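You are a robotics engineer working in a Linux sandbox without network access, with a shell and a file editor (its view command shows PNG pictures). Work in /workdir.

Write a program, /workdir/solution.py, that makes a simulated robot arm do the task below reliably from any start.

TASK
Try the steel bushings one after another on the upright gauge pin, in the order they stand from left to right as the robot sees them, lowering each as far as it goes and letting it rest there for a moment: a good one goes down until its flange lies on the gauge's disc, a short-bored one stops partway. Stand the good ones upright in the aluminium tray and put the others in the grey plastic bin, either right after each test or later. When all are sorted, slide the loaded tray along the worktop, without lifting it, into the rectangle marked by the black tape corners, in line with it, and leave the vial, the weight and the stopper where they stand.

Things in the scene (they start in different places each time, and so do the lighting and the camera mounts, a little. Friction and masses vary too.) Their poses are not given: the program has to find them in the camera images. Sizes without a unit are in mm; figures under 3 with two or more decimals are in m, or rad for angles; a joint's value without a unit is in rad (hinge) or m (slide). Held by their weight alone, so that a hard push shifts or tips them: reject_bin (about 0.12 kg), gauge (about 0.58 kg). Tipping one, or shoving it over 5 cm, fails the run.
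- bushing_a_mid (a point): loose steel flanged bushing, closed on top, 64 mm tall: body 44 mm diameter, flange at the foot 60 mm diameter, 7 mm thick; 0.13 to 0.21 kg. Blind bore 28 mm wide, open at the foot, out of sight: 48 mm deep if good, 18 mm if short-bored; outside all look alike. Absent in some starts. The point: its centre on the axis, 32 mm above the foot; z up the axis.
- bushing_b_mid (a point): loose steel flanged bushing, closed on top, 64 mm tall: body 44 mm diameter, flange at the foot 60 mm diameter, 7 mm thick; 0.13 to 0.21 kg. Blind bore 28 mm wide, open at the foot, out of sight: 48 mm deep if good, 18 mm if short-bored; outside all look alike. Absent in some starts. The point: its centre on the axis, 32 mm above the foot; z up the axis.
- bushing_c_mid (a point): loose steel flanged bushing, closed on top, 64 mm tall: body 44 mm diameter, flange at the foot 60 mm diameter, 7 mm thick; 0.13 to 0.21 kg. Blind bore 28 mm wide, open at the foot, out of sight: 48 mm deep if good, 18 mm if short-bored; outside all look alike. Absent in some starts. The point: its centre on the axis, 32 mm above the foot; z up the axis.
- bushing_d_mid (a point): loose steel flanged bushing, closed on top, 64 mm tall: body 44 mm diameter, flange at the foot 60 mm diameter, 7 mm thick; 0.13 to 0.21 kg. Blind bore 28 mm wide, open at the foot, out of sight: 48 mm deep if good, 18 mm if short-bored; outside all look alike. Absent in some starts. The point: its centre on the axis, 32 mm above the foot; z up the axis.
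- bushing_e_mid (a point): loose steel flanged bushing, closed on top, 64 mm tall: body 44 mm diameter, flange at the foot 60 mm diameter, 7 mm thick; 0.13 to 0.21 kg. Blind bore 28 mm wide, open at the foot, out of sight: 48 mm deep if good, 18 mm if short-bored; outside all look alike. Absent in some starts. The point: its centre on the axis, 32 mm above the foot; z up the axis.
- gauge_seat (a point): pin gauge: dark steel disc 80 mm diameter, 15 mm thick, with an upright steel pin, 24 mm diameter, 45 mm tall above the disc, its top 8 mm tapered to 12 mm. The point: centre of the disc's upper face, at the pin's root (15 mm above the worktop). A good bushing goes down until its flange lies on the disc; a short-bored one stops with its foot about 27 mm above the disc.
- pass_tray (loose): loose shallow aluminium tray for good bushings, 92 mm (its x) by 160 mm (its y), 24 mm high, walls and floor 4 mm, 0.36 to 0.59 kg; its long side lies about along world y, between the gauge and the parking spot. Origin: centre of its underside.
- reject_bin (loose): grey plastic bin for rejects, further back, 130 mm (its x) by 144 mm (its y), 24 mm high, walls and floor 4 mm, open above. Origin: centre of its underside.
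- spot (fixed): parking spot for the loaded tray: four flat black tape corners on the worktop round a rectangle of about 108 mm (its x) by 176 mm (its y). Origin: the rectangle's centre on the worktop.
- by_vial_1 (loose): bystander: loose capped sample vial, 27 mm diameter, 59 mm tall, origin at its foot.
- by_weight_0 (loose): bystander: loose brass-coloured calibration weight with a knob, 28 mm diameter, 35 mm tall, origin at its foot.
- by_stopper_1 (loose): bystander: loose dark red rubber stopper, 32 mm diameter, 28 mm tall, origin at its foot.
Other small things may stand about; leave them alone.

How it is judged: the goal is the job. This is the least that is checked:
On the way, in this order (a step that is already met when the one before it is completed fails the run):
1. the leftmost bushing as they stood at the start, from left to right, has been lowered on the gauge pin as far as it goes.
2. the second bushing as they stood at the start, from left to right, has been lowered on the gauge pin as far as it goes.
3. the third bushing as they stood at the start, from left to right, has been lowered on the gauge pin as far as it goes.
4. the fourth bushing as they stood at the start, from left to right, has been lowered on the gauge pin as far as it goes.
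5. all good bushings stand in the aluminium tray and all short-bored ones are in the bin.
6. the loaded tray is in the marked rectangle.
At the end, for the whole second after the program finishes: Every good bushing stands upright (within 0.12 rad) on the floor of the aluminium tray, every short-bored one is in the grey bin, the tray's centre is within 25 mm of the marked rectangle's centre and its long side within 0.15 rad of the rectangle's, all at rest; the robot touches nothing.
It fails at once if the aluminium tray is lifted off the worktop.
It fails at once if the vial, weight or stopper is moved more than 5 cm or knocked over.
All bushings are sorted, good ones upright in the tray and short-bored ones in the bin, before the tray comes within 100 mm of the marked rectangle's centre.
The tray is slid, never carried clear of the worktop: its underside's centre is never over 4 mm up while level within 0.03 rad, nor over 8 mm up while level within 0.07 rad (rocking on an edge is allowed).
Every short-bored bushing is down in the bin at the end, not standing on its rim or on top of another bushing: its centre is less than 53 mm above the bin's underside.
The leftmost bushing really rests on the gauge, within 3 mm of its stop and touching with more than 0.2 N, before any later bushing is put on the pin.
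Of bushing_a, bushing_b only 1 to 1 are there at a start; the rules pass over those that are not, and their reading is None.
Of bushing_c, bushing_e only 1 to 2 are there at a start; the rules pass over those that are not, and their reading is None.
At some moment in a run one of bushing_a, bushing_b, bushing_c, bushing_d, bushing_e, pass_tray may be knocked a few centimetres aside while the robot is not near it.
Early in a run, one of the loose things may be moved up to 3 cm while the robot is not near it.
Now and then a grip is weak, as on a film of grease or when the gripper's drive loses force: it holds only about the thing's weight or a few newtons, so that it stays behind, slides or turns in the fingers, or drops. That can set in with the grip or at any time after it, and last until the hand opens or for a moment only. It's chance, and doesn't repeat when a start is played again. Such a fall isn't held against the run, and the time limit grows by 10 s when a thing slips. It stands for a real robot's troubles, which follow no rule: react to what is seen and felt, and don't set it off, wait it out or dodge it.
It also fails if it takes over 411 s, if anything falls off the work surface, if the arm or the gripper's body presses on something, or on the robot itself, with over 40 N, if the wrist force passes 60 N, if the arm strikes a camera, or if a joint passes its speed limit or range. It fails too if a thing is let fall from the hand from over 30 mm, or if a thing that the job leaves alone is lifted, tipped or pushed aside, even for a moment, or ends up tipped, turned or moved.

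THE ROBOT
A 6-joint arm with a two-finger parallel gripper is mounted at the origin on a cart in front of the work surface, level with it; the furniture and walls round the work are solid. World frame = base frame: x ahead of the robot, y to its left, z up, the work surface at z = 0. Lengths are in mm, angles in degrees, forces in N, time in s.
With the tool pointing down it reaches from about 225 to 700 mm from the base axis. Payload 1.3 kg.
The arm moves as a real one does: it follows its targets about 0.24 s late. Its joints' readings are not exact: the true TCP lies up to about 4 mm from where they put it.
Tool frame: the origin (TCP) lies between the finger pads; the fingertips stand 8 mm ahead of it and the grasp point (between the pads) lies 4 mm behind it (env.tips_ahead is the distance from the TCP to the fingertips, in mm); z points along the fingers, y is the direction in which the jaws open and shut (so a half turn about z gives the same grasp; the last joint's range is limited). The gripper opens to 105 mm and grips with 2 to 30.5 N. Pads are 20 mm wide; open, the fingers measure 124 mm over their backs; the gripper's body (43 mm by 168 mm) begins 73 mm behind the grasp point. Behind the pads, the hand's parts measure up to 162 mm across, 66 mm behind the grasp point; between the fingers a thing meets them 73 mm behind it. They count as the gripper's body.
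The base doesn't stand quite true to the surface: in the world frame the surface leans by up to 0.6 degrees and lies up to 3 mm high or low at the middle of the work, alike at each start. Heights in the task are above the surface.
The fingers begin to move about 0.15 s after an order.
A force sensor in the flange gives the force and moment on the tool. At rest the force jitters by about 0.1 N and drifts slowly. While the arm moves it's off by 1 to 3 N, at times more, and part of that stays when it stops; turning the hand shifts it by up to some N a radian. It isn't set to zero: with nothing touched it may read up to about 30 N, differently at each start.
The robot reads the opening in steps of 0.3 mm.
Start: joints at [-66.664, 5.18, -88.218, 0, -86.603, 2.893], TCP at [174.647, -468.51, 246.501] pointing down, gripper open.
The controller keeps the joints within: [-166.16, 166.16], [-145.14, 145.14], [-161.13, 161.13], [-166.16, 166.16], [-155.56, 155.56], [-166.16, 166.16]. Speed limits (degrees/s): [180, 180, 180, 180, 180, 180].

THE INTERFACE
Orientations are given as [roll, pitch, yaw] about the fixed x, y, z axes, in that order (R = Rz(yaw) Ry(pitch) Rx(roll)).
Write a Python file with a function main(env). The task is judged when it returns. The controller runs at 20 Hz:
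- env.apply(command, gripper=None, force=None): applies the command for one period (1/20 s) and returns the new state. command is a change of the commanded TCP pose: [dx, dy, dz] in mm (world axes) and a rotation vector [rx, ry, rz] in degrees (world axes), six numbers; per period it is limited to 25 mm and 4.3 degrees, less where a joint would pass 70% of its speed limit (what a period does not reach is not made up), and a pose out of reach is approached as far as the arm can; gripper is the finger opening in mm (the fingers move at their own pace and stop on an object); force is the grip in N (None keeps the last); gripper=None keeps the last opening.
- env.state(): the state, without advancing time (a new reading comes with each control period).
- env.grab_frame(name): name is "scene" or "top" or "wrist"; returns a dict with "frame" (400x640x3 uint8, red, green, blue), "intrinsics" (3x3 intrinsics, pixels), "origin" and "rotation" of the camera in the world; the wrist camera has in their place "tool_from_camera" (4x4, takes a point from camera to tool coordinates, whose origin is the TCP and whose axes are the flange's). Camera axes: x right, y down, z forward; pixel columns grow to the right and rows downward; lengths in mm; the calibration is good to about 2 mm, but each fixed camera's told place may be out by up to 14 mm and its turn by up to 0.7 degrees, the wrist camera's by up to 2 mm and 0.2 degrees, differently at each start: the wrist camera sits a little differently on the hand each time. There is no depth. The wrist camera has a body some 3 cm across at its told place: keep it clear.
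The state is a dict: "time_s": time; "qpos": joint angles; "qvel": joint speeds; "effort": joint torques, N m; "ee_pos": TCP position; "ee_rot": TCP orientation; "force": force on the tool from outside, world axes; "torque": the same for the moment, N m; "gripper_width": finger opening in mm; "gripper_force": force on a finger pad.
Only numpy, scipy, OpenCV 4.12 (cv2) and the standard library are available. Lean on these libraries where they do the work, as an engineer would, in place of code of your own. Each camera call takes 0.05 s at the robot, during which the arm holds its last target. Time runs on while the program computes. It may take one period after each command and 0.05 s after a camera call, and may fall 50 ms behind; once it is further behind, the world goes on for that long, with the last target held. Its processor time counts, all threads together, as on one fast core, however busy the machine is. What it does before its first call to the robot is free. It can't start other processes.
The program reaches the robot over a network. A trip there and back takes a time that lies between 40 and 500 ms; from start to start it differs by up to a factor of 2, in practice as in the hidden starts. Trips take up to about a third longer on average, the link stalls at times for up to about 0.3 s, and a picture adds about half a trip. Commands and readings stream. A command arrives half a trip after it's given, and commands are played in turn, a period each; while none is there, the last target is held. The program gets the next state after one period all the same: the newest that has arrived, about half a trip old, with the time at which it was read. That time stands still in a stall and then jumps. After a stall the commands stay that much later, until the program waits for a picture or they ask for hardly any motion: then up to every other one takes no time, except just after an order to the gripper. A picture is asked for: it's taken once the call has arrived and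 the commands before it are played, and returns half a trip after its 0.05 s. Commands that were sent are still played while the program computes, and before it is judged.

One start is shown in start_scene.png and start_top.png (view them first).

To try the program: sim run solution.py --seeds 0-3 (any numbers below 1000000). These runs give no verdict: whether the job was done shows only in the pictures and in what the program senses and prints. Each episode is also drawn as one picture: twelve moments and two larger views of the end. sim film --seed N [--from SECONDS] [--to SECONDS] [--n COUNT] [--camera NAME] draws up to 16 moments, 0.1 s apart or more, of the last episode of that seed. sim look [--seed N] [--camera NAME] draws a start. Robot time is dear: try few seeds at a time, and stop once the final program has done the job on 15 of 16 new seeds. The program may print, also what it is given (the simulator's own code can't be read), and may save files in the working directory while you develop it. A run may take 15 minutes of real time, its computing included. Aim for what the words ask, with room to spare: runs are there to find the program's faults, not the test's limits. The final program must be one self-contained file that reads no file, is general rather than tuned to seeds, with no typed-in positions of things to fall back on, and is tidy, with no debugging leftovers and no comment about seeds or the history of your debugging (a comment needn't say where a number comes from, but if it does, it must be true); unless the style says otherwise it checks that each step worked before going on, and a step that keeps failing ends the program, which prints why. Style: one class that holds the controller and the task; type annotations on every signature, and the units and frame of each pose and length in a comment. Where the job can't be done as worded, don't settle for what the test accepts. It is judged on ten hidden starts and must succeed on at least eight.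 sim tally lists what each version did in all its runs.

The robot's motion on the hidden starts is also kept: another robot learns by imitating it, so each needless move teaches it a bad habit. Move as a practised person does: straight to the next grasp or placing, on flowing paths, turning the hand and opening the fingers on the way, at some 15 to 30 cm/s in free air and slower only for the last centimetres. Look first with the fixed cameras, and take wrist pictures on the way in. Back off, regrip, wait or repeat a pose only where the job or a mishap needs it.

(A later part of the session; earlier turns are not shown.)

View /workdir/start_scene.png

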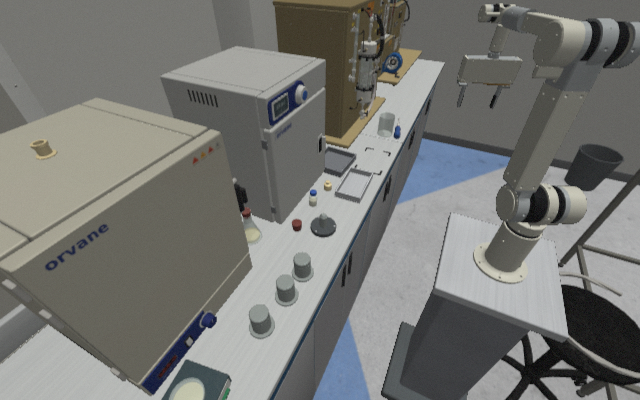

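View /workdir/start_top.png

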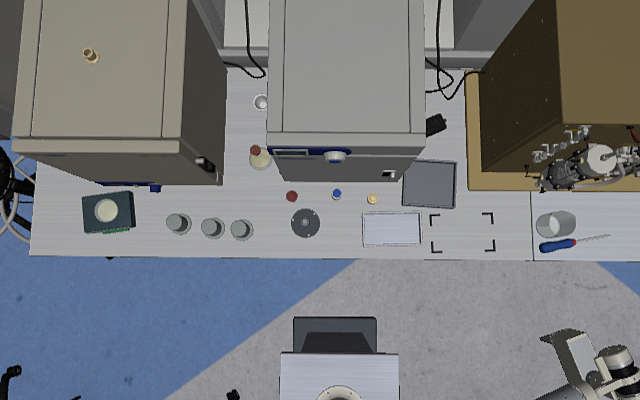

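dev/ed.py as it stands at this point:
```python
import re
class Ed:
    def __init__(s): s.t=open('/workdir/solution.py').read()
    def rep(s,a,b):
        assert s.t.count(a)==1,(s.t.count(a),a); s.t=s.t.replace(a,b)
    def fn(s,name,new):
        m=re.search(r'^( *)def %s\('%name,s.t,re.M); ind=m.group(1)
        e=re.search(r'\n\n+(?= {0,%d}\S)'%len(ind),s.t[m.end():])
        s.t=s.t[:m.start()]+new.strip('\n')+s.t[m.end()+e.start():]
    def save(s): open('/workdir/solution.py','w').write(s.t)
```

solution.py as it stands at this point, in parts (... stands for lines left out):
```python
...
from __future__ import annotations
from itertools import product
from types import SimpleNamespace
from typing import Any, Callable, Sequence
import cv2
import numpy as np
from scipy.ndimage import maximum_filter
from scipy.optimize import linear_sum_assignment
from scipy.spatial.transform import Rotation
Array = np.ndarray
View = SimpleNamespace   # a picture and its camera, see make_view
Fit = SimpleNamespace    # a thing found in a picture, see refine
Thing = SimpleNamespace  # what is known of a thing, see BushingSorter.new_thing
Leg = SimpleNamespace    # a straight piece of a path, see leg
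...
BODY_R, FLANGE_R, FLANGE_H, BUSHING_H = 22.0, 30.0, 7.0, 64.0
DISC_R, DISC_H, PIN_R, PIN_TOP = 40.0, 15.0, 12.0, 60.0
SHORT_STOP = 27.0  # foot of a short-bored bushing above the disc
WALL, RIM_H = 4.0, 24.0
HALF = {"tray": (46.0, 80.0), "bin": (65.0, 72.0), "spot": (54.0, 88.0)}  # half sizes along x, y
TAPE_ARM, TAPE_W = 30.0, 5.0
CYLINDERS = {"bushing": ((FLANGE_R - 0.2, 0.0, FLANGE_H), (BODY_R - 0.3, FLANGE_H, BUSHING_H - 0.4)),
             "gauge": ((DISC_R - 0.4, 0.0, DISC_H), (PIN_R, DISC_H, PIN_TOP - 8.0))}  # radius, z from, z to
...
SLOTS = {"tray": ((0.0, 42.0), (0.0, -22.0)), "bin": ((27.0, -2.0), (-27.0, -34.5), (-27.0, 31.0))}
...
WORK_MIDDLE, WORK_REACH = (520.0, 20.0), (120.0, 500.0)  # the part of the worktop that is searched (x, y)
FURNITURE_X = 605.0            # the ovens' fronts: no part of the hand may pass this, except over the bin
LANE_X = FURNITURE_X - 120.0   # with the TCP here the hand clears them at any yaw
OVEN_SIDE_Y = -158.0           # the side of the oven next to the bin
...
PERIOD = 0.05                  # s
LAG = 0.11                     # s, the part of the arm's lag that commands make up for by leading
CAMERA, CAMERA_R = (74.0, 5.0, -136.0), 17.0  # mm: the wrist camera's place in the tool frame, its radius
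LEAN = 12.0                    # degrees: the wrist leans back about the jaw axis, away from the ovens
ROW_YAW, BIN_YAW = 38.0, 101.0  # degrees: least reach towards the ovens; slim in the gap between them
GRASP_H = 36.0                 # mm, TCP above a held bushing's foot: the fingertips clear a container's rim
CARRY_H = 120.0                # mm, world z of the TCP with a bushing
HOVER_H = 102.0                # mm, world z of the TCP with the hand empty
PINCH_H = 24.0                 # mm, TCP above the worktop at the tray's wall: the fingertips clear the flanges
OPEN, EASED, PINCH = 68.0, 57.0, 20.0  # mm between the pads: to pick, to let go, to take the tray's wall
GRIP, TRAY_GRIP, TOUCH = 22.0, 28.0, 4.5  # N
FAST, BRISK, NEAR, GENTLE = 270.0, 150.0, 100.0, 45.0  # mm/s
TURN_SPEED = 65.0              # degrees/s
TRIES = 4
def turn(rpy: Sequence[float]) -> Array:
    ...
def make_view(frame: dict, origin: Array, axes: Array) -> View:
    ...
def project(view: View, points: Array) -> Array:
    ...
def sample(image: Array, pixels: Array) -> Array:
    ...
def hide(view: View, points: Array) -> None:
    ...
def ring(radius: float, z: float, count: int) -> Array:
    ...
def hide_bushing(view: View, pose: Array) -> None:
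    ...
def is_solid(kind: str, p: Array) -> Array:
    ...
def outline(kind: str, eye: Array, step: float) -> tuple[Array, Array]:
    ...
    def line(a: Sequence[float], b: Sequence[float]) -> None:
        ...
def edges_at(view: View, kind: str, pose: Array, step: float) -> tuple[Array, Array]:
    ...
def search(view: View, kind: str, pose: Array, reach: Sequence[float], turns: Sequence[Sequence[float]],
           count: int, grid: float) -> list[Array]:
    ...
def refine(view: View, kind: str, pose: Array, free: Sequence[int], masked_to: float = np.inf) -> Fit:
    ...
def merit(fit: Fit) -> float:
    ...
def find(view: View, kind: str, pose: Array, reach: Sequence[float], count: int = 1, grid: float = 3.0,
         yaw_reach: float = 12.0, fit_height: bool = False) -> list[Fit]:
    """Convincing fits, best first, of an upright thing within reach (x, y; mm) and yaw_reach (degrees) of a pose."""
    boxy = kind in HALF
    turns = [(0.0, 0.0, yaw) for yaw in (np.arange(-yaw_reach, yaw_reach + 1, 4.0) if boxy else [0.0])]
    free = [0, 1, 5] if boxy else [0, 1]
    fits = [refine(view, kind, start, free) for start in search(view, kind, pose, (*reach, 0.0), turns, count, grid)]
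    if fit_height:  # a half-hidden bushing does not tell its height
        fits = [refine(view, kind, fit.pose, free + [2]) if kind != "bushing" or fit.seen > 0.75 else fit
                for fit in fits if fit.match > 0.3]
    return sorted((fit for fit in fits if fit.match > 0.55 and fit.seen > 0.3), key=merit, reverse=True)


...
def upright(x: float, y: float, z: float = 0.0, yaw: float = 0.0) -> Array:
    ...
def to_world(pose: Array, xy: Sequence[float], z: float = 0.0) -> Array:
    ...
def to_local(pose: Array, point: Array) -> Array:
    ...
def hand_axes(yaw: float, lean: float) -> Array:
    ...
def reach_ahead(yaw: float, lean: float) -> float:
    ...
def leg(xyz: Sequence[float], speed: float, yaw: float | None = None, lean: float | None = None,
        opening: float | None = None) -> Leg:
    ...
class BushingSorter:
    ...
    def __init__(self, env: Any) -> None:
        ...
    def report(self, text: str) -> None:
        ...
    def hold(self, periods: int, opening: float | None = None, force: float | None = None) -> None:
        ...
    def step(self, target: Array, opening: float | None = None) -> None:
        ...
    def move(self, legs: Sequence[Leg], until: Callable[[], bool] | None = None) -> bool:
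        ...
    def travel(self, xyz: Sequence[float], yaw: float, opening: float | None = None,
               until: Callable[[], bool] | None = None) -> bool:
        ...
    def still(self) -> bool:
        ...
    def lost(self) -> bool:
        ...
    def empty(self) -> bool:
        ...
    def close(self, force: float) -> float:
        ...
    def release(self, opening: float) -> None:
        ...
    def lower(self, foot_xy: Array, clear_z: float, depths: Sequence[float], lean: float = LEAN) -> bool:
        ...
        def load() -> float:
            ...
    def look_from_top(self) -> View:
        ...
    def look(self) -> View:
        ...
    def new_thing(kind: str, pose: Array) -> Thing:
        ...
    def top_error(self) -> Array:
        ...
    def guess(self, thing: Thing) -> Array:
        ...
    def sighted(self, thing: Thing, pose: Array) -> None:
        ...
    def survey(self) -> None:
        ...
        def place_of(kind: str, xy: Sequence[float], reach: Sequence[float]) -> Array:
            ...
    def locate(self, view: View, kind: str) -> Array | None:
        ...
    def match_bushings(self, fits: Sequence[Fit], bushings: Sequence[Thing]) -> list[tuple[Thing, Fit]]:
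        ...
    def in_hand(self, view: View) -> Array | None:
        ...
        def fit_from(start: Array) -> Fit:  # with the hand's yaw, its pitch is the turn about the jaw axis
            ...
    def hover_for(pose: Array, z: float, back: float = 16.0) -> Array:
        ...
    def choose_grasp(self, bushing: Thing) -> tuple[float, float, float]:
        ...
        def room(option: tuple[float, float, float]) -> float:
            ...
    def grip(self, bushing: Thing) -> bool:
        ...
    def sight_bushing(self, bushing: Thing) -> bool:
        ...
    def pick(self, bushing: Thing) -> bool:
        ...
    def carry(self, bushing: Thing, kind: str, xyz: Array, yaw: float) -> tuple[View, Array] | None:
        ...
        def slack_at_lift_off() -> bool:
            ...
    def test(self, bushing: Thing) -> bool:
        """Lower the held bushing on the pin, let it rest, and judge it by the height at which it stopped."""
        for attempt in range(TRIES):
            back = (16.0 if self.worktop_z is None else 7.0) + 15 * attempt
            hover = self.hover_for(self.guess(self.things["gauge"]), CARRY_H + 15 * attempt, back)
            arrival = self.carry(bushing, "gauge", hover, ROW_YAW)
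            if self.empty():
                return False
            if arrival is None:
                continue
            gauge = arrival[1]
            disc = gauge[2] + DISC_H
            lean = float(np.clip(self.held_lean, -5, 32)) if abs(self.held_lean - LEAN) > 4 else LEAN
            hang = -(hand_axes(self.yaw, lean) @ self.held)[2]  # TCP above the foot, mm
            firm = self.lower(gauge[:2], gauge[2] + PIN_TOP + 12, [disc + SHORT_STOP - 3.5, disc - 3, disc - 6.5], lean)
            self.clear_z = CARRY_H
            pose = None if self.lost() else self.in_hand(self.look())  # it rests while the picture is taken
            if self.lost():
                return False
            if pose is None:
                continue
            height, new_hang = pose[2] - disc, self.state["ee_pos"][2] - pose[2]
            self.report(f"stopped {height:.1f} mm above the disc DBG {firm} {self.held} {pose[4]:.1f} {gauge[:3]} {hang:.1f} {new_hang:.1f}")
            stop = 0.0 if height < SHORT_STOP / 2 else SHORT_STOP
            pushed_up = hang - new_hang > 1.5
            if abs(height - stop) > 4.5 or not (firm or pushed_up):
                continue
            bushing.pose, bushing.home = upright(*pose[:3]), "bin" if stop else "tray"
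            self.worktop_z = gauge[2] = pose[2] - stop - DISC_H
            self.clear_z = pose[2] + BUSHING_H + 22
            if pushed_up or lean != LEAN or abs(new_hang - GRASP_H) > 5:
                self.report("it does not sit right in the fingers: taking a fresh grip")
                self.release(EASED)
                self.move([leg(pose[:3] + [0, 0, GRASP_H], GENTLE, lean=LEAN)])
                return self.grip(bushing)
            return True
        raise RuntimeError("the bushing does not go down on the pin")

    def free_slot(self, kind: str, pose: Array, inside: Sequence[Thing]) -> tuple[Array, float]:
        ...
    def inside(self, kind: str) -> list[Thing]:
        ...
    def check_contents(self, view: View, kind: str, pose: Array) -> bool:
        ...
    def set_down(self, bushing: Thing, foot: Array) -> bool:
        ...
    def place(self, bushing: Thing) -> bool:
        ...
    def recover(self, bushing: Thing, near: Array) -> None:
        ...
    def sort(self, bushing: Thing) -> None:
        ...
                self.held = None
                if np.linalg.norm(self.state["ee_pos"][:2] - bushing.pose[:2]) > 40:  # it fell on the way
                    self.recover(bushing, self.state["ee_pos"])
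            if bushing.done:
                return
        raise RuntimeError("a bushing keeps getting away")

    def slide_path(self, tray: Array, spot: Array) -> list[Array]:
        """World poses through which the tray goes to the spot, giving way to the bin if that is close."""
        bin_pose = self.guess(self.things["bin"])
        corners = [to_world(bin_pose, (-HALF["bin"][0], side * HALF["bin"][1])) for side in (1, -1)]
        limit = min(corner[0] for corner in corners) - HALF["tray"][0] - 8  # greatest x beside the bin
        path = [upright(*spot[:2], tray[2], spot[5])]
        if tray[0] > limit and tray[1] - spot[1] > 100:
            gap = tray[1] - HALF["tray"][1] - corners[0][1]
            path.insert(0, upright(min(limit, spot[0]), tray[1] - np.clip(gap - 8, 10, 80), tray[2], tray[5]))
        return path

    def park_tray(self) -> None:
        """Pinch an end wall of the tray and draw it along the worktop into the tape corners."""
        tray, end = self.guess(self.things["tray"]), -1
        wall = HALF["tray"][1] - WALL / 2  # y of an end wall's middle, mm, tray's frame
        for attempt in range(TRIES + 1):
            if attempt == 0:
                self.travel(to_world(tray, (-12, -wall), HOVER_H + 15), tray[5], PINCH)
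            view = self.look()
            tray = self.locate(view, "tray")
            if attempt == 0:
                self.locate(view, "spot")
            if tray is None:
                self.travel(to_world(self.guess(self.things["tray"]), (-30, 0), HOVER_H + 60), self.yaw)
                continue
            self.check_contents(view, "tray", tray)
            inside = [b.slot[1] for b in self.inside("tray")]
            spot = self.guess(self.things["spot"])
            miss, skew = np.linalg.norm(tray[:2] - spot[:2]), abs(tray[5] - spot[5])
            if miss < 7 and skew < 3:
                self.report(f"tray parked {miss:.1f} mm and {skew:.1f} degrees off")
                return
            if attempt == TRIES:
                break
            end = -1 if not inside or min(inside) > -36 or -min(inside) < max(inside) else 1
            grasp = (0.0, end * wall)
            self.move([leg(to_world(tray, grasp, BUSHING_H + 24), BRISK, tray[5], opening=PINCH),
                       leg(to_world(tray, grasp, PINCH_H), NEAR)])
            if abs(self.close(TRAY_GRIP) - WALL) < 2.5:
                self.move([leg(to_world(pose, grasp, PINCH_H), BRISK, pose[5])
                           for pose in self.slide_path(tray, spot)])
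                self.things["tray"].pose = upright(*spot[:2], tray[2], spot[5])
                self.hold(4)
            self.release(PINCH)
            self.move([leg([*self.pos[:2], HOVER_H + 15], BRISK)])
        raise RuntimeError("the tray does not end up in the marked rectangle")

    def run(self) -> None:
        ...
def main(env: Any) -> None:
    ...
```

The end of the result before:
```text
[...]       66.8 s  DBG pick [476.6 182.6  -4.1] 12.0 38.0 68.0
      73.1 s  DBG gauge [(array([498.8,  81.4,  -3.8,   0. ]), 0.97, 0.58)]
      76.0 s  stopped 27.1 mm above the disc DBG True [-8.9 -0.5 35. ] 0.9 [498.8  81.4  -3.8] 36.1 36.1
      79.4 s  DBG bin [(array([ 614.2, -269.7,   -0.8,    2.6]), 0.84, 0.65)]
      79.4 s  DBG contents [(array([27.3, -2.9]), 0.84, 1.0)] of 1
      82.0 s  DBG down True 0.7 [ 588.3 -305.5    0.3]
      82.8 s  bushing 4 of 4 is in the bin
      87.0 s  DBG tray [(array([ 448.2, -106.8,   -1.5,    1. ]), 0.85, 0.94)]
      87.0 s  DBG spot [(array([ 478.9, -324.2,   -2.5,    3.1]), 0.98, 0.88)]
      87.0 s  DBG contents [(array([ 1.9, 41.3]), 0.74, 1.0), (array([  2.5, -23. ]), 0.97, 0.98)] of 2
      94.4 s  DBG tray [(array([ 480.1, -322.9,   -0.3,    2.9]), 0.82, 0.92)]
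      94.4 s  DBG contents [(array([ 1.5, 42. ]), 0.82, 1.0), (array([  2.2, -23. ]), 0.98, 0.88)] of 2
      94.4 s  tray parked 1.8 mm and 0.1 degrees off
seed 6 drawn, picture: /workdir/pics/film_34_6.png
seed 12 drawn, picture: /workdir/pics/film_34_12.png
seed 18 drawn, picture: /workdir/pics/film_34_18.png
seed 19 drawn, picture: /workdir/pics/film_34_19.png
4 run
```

```bash
cd /workdir; cat > dev/p5.py <<'E'
from ed import Ed
e=Ed()
e.rep('''    return sorted((fit for fit in fits if fit.match > 0.55 and fit.seen > 0.3), key=merit, reverse=True)''',
'''    least_seen = 0.2 if kind == "gauge" else 0.3  # the bushing in the hand hides most of the gauge
    return sorted((fit for fit in fits if fit.match > 0.55 and fit.seen > least_seen), key=merit, reverse=True)''')
e.rep("(16.0 if self.worktop_z is None else 7.0)","(20.0 if self.worktop_z is None else 9.0)")
e.fn('slide_path','''
    def slide_path(self, tray: Array, spot: Array) -> list[Array]:
        """World poses through which the tray goes to the spot, giving way to the bin if that is close."""
        def corners(kind: str, pose: Array) -> Array:
            return np.array([to_world(pose, np.multiply(HALF[kind], signs)) for signs in product((1, -1), (1, -1))])

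        bin_corners, tray_corners = corners("bin", self.guess(self.things["bin"])), corners("tray", tray)
        front = bin_corners[:, 0].min() - 3  # world x (mm) that the tray must not pass beside the bin
        lane = min(front - HALF["tray"][0] - 4, spot[0])  # world x (mm) of its centre there
        path = []
        if tray[1] - spot[1] > 100 and max(tray_corners[:, 0].max(), spot[0] + HALF["tray"][0]) > front:
            run_up = np.clip(tray_corners[:, 1].min() - bin_corners[:, 1].max() - 8, 15, 60)
            path = [upright(lane, y, tray[2]) for y in (tray[1] - run_up, spot[1] + 35)]
        return path + [upright(*spot[:2], tray[2], spot[5])]
''')
e.save()
E
PYTHONPATH=dev python3 dev/p5.py
cat > dev/inj.py <<'E'

# fault injection (development only)
_m0=main
def main(env):
    mode=int(abs(env.state()['force'][0])*1000)%1 + MODE
    ap=env.apply; S={'n':0,'open':0,'grips':0,'was':False,'fake':0,'done':set()}
    def apply(c,gripper=None,force=None):
        st=env.state(); hold=41<st['gripper_width']<46 and st['gripper_force']>5
        if hold and not S['was']: S['grips']+=1
        S['was']=hold; p=env.cmd+[174.647,-468.51,246.501]
        def once(k,cond):
            if k not in S['done'] and cond: S['done'].add(k); print('INJECT',k,st['time_s'],p); return True
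        if mode==0:
            if once('slack',hold): S['fake']=16
            if once('stay on pin',hold and 40<p[1]<120 and 60<p[2]<85 and c[2]>1): S['open']=8
            if once('drop near tray',hold and 'stay on pin' in S['done'] and S['grips']>=4 and -10<p[1]<20): S['open']=8
            if 3<st['gripper_width']<5 and p[2]<40: force=2.0
        if mode==1:
            if once('drop over pin',hold and 40<p[1]<120 and 90<p[2]<112 and c[2]<-1): S['open']=8
            if once('drop in row',hold and S['grips']>=4 and 150<p[1]<215 and c[1]<-5): S['open']=8
        if S['open']>0:
            S['open']-=1; gripper=52 if S['open'] else 0
        st=dict(ap(c,gripper,force))
        if S['fake']>0:
            S['fake']-=1
            if S['fake']<12: st['gripper_force']=3.8
        return st
    env.apply=apply
    if mode==2: SLOTS['tray']=((0.,0.),(0.,-22.)); _fs=BushingSorter.set_down
    if mode==2:
        def sd(self,b,f):
            r=_fs(self,b,f); 
            if b.home=='tray': SLOTS['tray']=((0.,-42.),(0.,22.))
            return r
        BushingSorter.set_down=sd
    _m0(env)
E
for m in 0 1 2; do (cat solution.py; echo "MODE=$m"; cat dev/inj.py dev/rec.py) > dev/run_i$m.py; done
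sim run dev/run_i0.py --seeds 11 | grep -v "DBG \(gauge\|bin\|cont\|spot\)"; sim run dev/run_i1.py --seeds 10 | grep -v "DBG \(gauge\|bin\|cont\|spot\)"; sim run dev/run_i2.py --seeds 15 | grep -v "DBG \(gauge\|bin\|spot\)"
```

```text
seed 11: ran (82.38 s, 0.48 s of it while the program computed)
  peaks (forces smoothed over 0.04 s; joint_speed as a share of its limit): {'wrist_N': 9.95, 'joint_speed': 0.47}
  printed:
    REC 6797
       5.4 s  DBG pick [465.2 437.1  -5.6] 12.0 38.0 68.0
    INJECT slack 7.5167 [465.2 437.   30.8]
       7.8 s  the grip has gone slack: taking a fresh one
      16.9 s  stopped -0.6 mm above the disc DBG True [-7.9  1.1 34.6] 0.6 [493.9  78.4  -3.7] 35.7 35.5
    INJECT stay on pin 17.2917 [495.9  79.9  63.9]
      18.5 s  the bushing has slipped from the fingers
      20.3 s  DBG pick [493.9  81.1   8.6] 12.0 38.0 68.0
      24.8 s  DBG tray [(array([ 475.5, -105.5,   -0.1,   -3.5]), 1.0, 0.63)]
      26.9 s  DBG down True 0.6 [478.1 -63.6  -0.3]
      27.5 s  bushing 1 of 3 is in the tray
      30.5 s  DBG pick [486.9 263.3  -5.2] 12.0 38.0 68.0
      39.2 s  stopped -0.2 mm above the disc DBG True [-6.8  1.2 34.7] 0.7 [492.4  79.   -4.3] 36.1 35.4
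    INJECT drop near tray 40.1167 [482.2  15.3 121.5]
      41.9 s  the bushing has slipped from the fingers
      43.8 s  DBG found [493.    5.4   0.    0.    0.    0. ] [(array([475.2,   8.2,   0. ]), 0.6)]
      45.9 s  DBG pick [488.6   2.1  -3. ] 12.0 38.0 68.0
      50.3 s  DBG tray [(array([ 475.4, -108.6,   -1. ,   -3.1]), 0.93, 0.71)]
      52.4 s  DBG down True 1.1 [ 474.2 -130.5   -0.5]
      53.1 s  bushing 2 of 3 is in the tray
      56.2 s  DBG pick [536.1 193.7  -5.6] 12.0 38.0 68.0
      63.0 s  stopped 27.1 mm above the disc DBG True [-8.2  1.  34.8] 0.3 [489.5  80.   -4.5] 36.0 35.8
      69.1 s  DBG down True 0.2 [ 642.4 -265.6   -0.3]
      69.8 s  bushing 3 of 3 is in the bin
      73.8 s  DBG tray [(array([ 472.5, -106.9,   -2.8,   -3.1]), 0.81, 0.93)]
      80.8 s  DBG tray [(array([ 476.7, -363.9,   -1.3,   -2.8]), 0.81, 0.92)]
      80.8 s  tray parked 0.7 mm and 0.2 degrees off
seed 11 drawn, picture: /workdir/pics/film_35_11.png
1 run
seed 10: ran (81.08 s, 0.63 s of it while the program computed)
  peaks (forces smoothed over 0.04 s; joint_speed as a share of its limit): {'wrist_N': 25.43, 'joint_speed': 0.46}
  printed:
    REC 3105
       5.8 s  DBG pick [499.  434.4  -5.4] 12.0 38.0 68.0
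    INJECT drop over pin 11.5917 [480.2  92.  108.8]
      14.0 s  stopped -1.7 mm above the disc DBG True [-16.8  -1.   72.5] 1.1 [482.8  94.5  -3.6] 36.7 74.4
      14.0 s  it does not sit right in the fingers: taking a fresh grip
      19.6 s  DBG tray [(array([ 475.1, -114.6,   -1.4,    1.6]), 1.0, 0.66)]
      21.9 s  DBG down True 1.3 [473.9 -72.6  -1.3]
      22.5 s  bushing 1 of 3 is in the tray
      26.2 s  DBG pick [517.3 351.1  -5.7] 12.0 38.0 68.0
      34.3 s  stopped 27.5 mm above the disc DBG True [-8.9 -0.8 35.3] 0.8 [484.8  97.1  -5.3] 36.4 36.4
      40.6 s  DBG down True 0.4 [ 636.  -268.3   -0.8]
      41.3 s  bushing 2 of 3 is in the bin
      45.6 s  DBG pick [481.8 271.5  -7.3] 12.0 38.0 68.0
    INJECT drop in row 48.8333 [480.3 206.9 121.6]
      50.6 s  the bushing has slipped from the fingers
      52.6 s  DBG found [485.2 200.2   0.    0.    0.    0. ] [(array([484.7, 207.4,   0. ]), 0.86)]
      54.9 s  DBG pick [485.2 200.8  -4.6] 12.0 38.0 68.0
      63.6 s  stopped -0.0 mm above the disc DBG True [-9.9 -0.7 35.7] 0.9 [484.1  97.5  -4.8] 36.9 37.0
      66.5 s  DBG tray [(array([ 475.3, -114.7,   -1.3,    1.6]), 0.96, 0.72)]
      68.8 s  DBG down True 1.1 [ 475.9 -136.7   -0.9]
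      69.5 s  bushing 3 of 3 is in the tray
      72.1 s  DBG tray [(array([ 474. , -112.6,   -2.8,    1.6]), 0.89, 0.93)]
      79.5 s  DBG tray [(array([ 475.2, -358. ,   -1.2,   -2. ]), 0.84, 0.93)]
      79.5 s  tray parked 4.5 mm and 0.3 degrees off
seed 10 drawn, picture: /workdir/pics/film_36_10.png
1 run
seed 15: ran (103.47 s, 0.58 s of it while the program computed)
  peaks (forces smoothed over 0.04 s; joint_speed as a share of its limit): {'wrist_N': 13.17, 'joint_speed': 0.46}
  printed:
    REC 1727
       5.3 s  DBG pick [487.9 443.1  -3.5] 12.0 38.0 68.0
      14.7 s  stopped 0.1 mm above the disc DBG True [-8.6 -1.3 34.7] 0.9 [488.8  95.   -2.3] 35.8 35.7
      17.4 s  DBG tray [(array([ 476.7, -114.8,    0.9,    2.7]), 0.81, 0.69)]
      19.3 s  DBG down True 1.0 [ 476.7 -114.8    1.8]
      20.0 s  bushing 1 of 3 is in the tray
      23.5 s  DBG pick [477.7 359.8  -2.8] 12.0 38.0 68.0
      30.9 s  stopped 27.1 mm above the disc DBG True [-8.5 -1.2 35.3] 0.9 [487.9  95.6  -2.2] 36.5 36.3
      36.9 s  DBG down True 0.2 [ 636.6 -258.3    1.9]
      37.5 s  bushing 2 of 3 is in the bin
      41.7 s  DBG pick [543.5 239.   -3.4] 20.0 38.0 68.0
      50.4 s  stopped 0.2 mm above the disc DBG True [-13.5  -1.2  33.2] 0.9 [486.7  96.   -2.1] 36.1 35.8
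      50.4 s  it does not sit right in the fingers: taking a fresh grip
      54.9 s  DBG tray [(array([ 476.7, -114.7,    0.9,    2.7]), 0.86, 0.68)]
      54.9 s  DBG contents [(array([ 1.2, -0.4]), 1.0, 0.42)] of 1
      54.9 s  the bushing in the tray has been knocked into the way: moving it back first
      58.8 s  DBG down True 0.7 [543.5 239.   -3.4]
      62.7 s  DBG pick [ 478.  -114.8    2.2] 12.0 38.0 68.0
      66.8 s  DBG tray [(array([ 476.7, -114.7,    0.8,    2.7]), 0.79, 0.76), (array([ 476.7, -114.7,    0.8,    2.7]), 0.79, 0.76)]
      68.9 s  DBG down True 0.7 [ 478.7 -156.7    2.1]
      72.8 s  DBG pick [545.3 240.3  -1.8] 20.0 26.0 68.0
      78.1 s  DBG tray [(array([ 476.8, -114.8,    0.8,    2.7]), 0.8, 0.68)]
      78.1 s  DBG contents [(array([  1.2, -42.4]), 0.98, 0.53)] of 1
      80.3 s  DBG down True 2.6 [475.8 -92.8   2.1]
      80.9 s  bushing 3 of 3 is in the tray
      83.3 s  DBG tray [(array([ 477.1, -114.2,    0.6,    2.7]), 0.83, 0.94)]
      83.3 s  DBG contents [(array([  1. , -42.2]), 0.99, 0.91), (array([ 5.9, 24. ]), 0.8, 1.0)] of 2
      91.1 s  DBG tray [(array([ 478.7, -352.4,    4.2,   -2.6]), 0.71, 0.94), (array([ 478.7, -352.4,    4.1,   -2.6]), 0.71, 0.94)]
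      91.1 s  DBG contents [(array([  0. , -48.2]), 0.76, 1.0), (array([ 5. , 19.4]), 0.96, 0.97)] of 2
      96.5 s  DBG tray [(array([ 477.5, -351.5,    4. ,   -1.9]), 0.62, 0.94), (array([ 477.5, -351.5,    4. ,   -1.9]), 0.62, 0.94)]
      96.5 s  DBG contents [(array([ -0.1, -49.8]), 0.76, 1.0), (array([ 5.1, 17.8]), 0.97, 0.97)] of 2
     101.8 s  DBG tray [(array([ 477.8, -354.5,    4.1,   -2.2]), 0.73, 0.94), (array([ 478.4, -352.8,    6.3,   -2.5]), 0.56, 0.94)]
     101.8 s  DBG contents [(array([  0.1, -47.3]), 0.75, 1.0), (array([ 5.1, 20.3]), 0.96, 0.97)] of 2
     101.8 s  tray parked 5.4 mm and 0.5 degrees off
seed 15 drawn, picture: /workdir/pics/film_37_15.png
1 run
```

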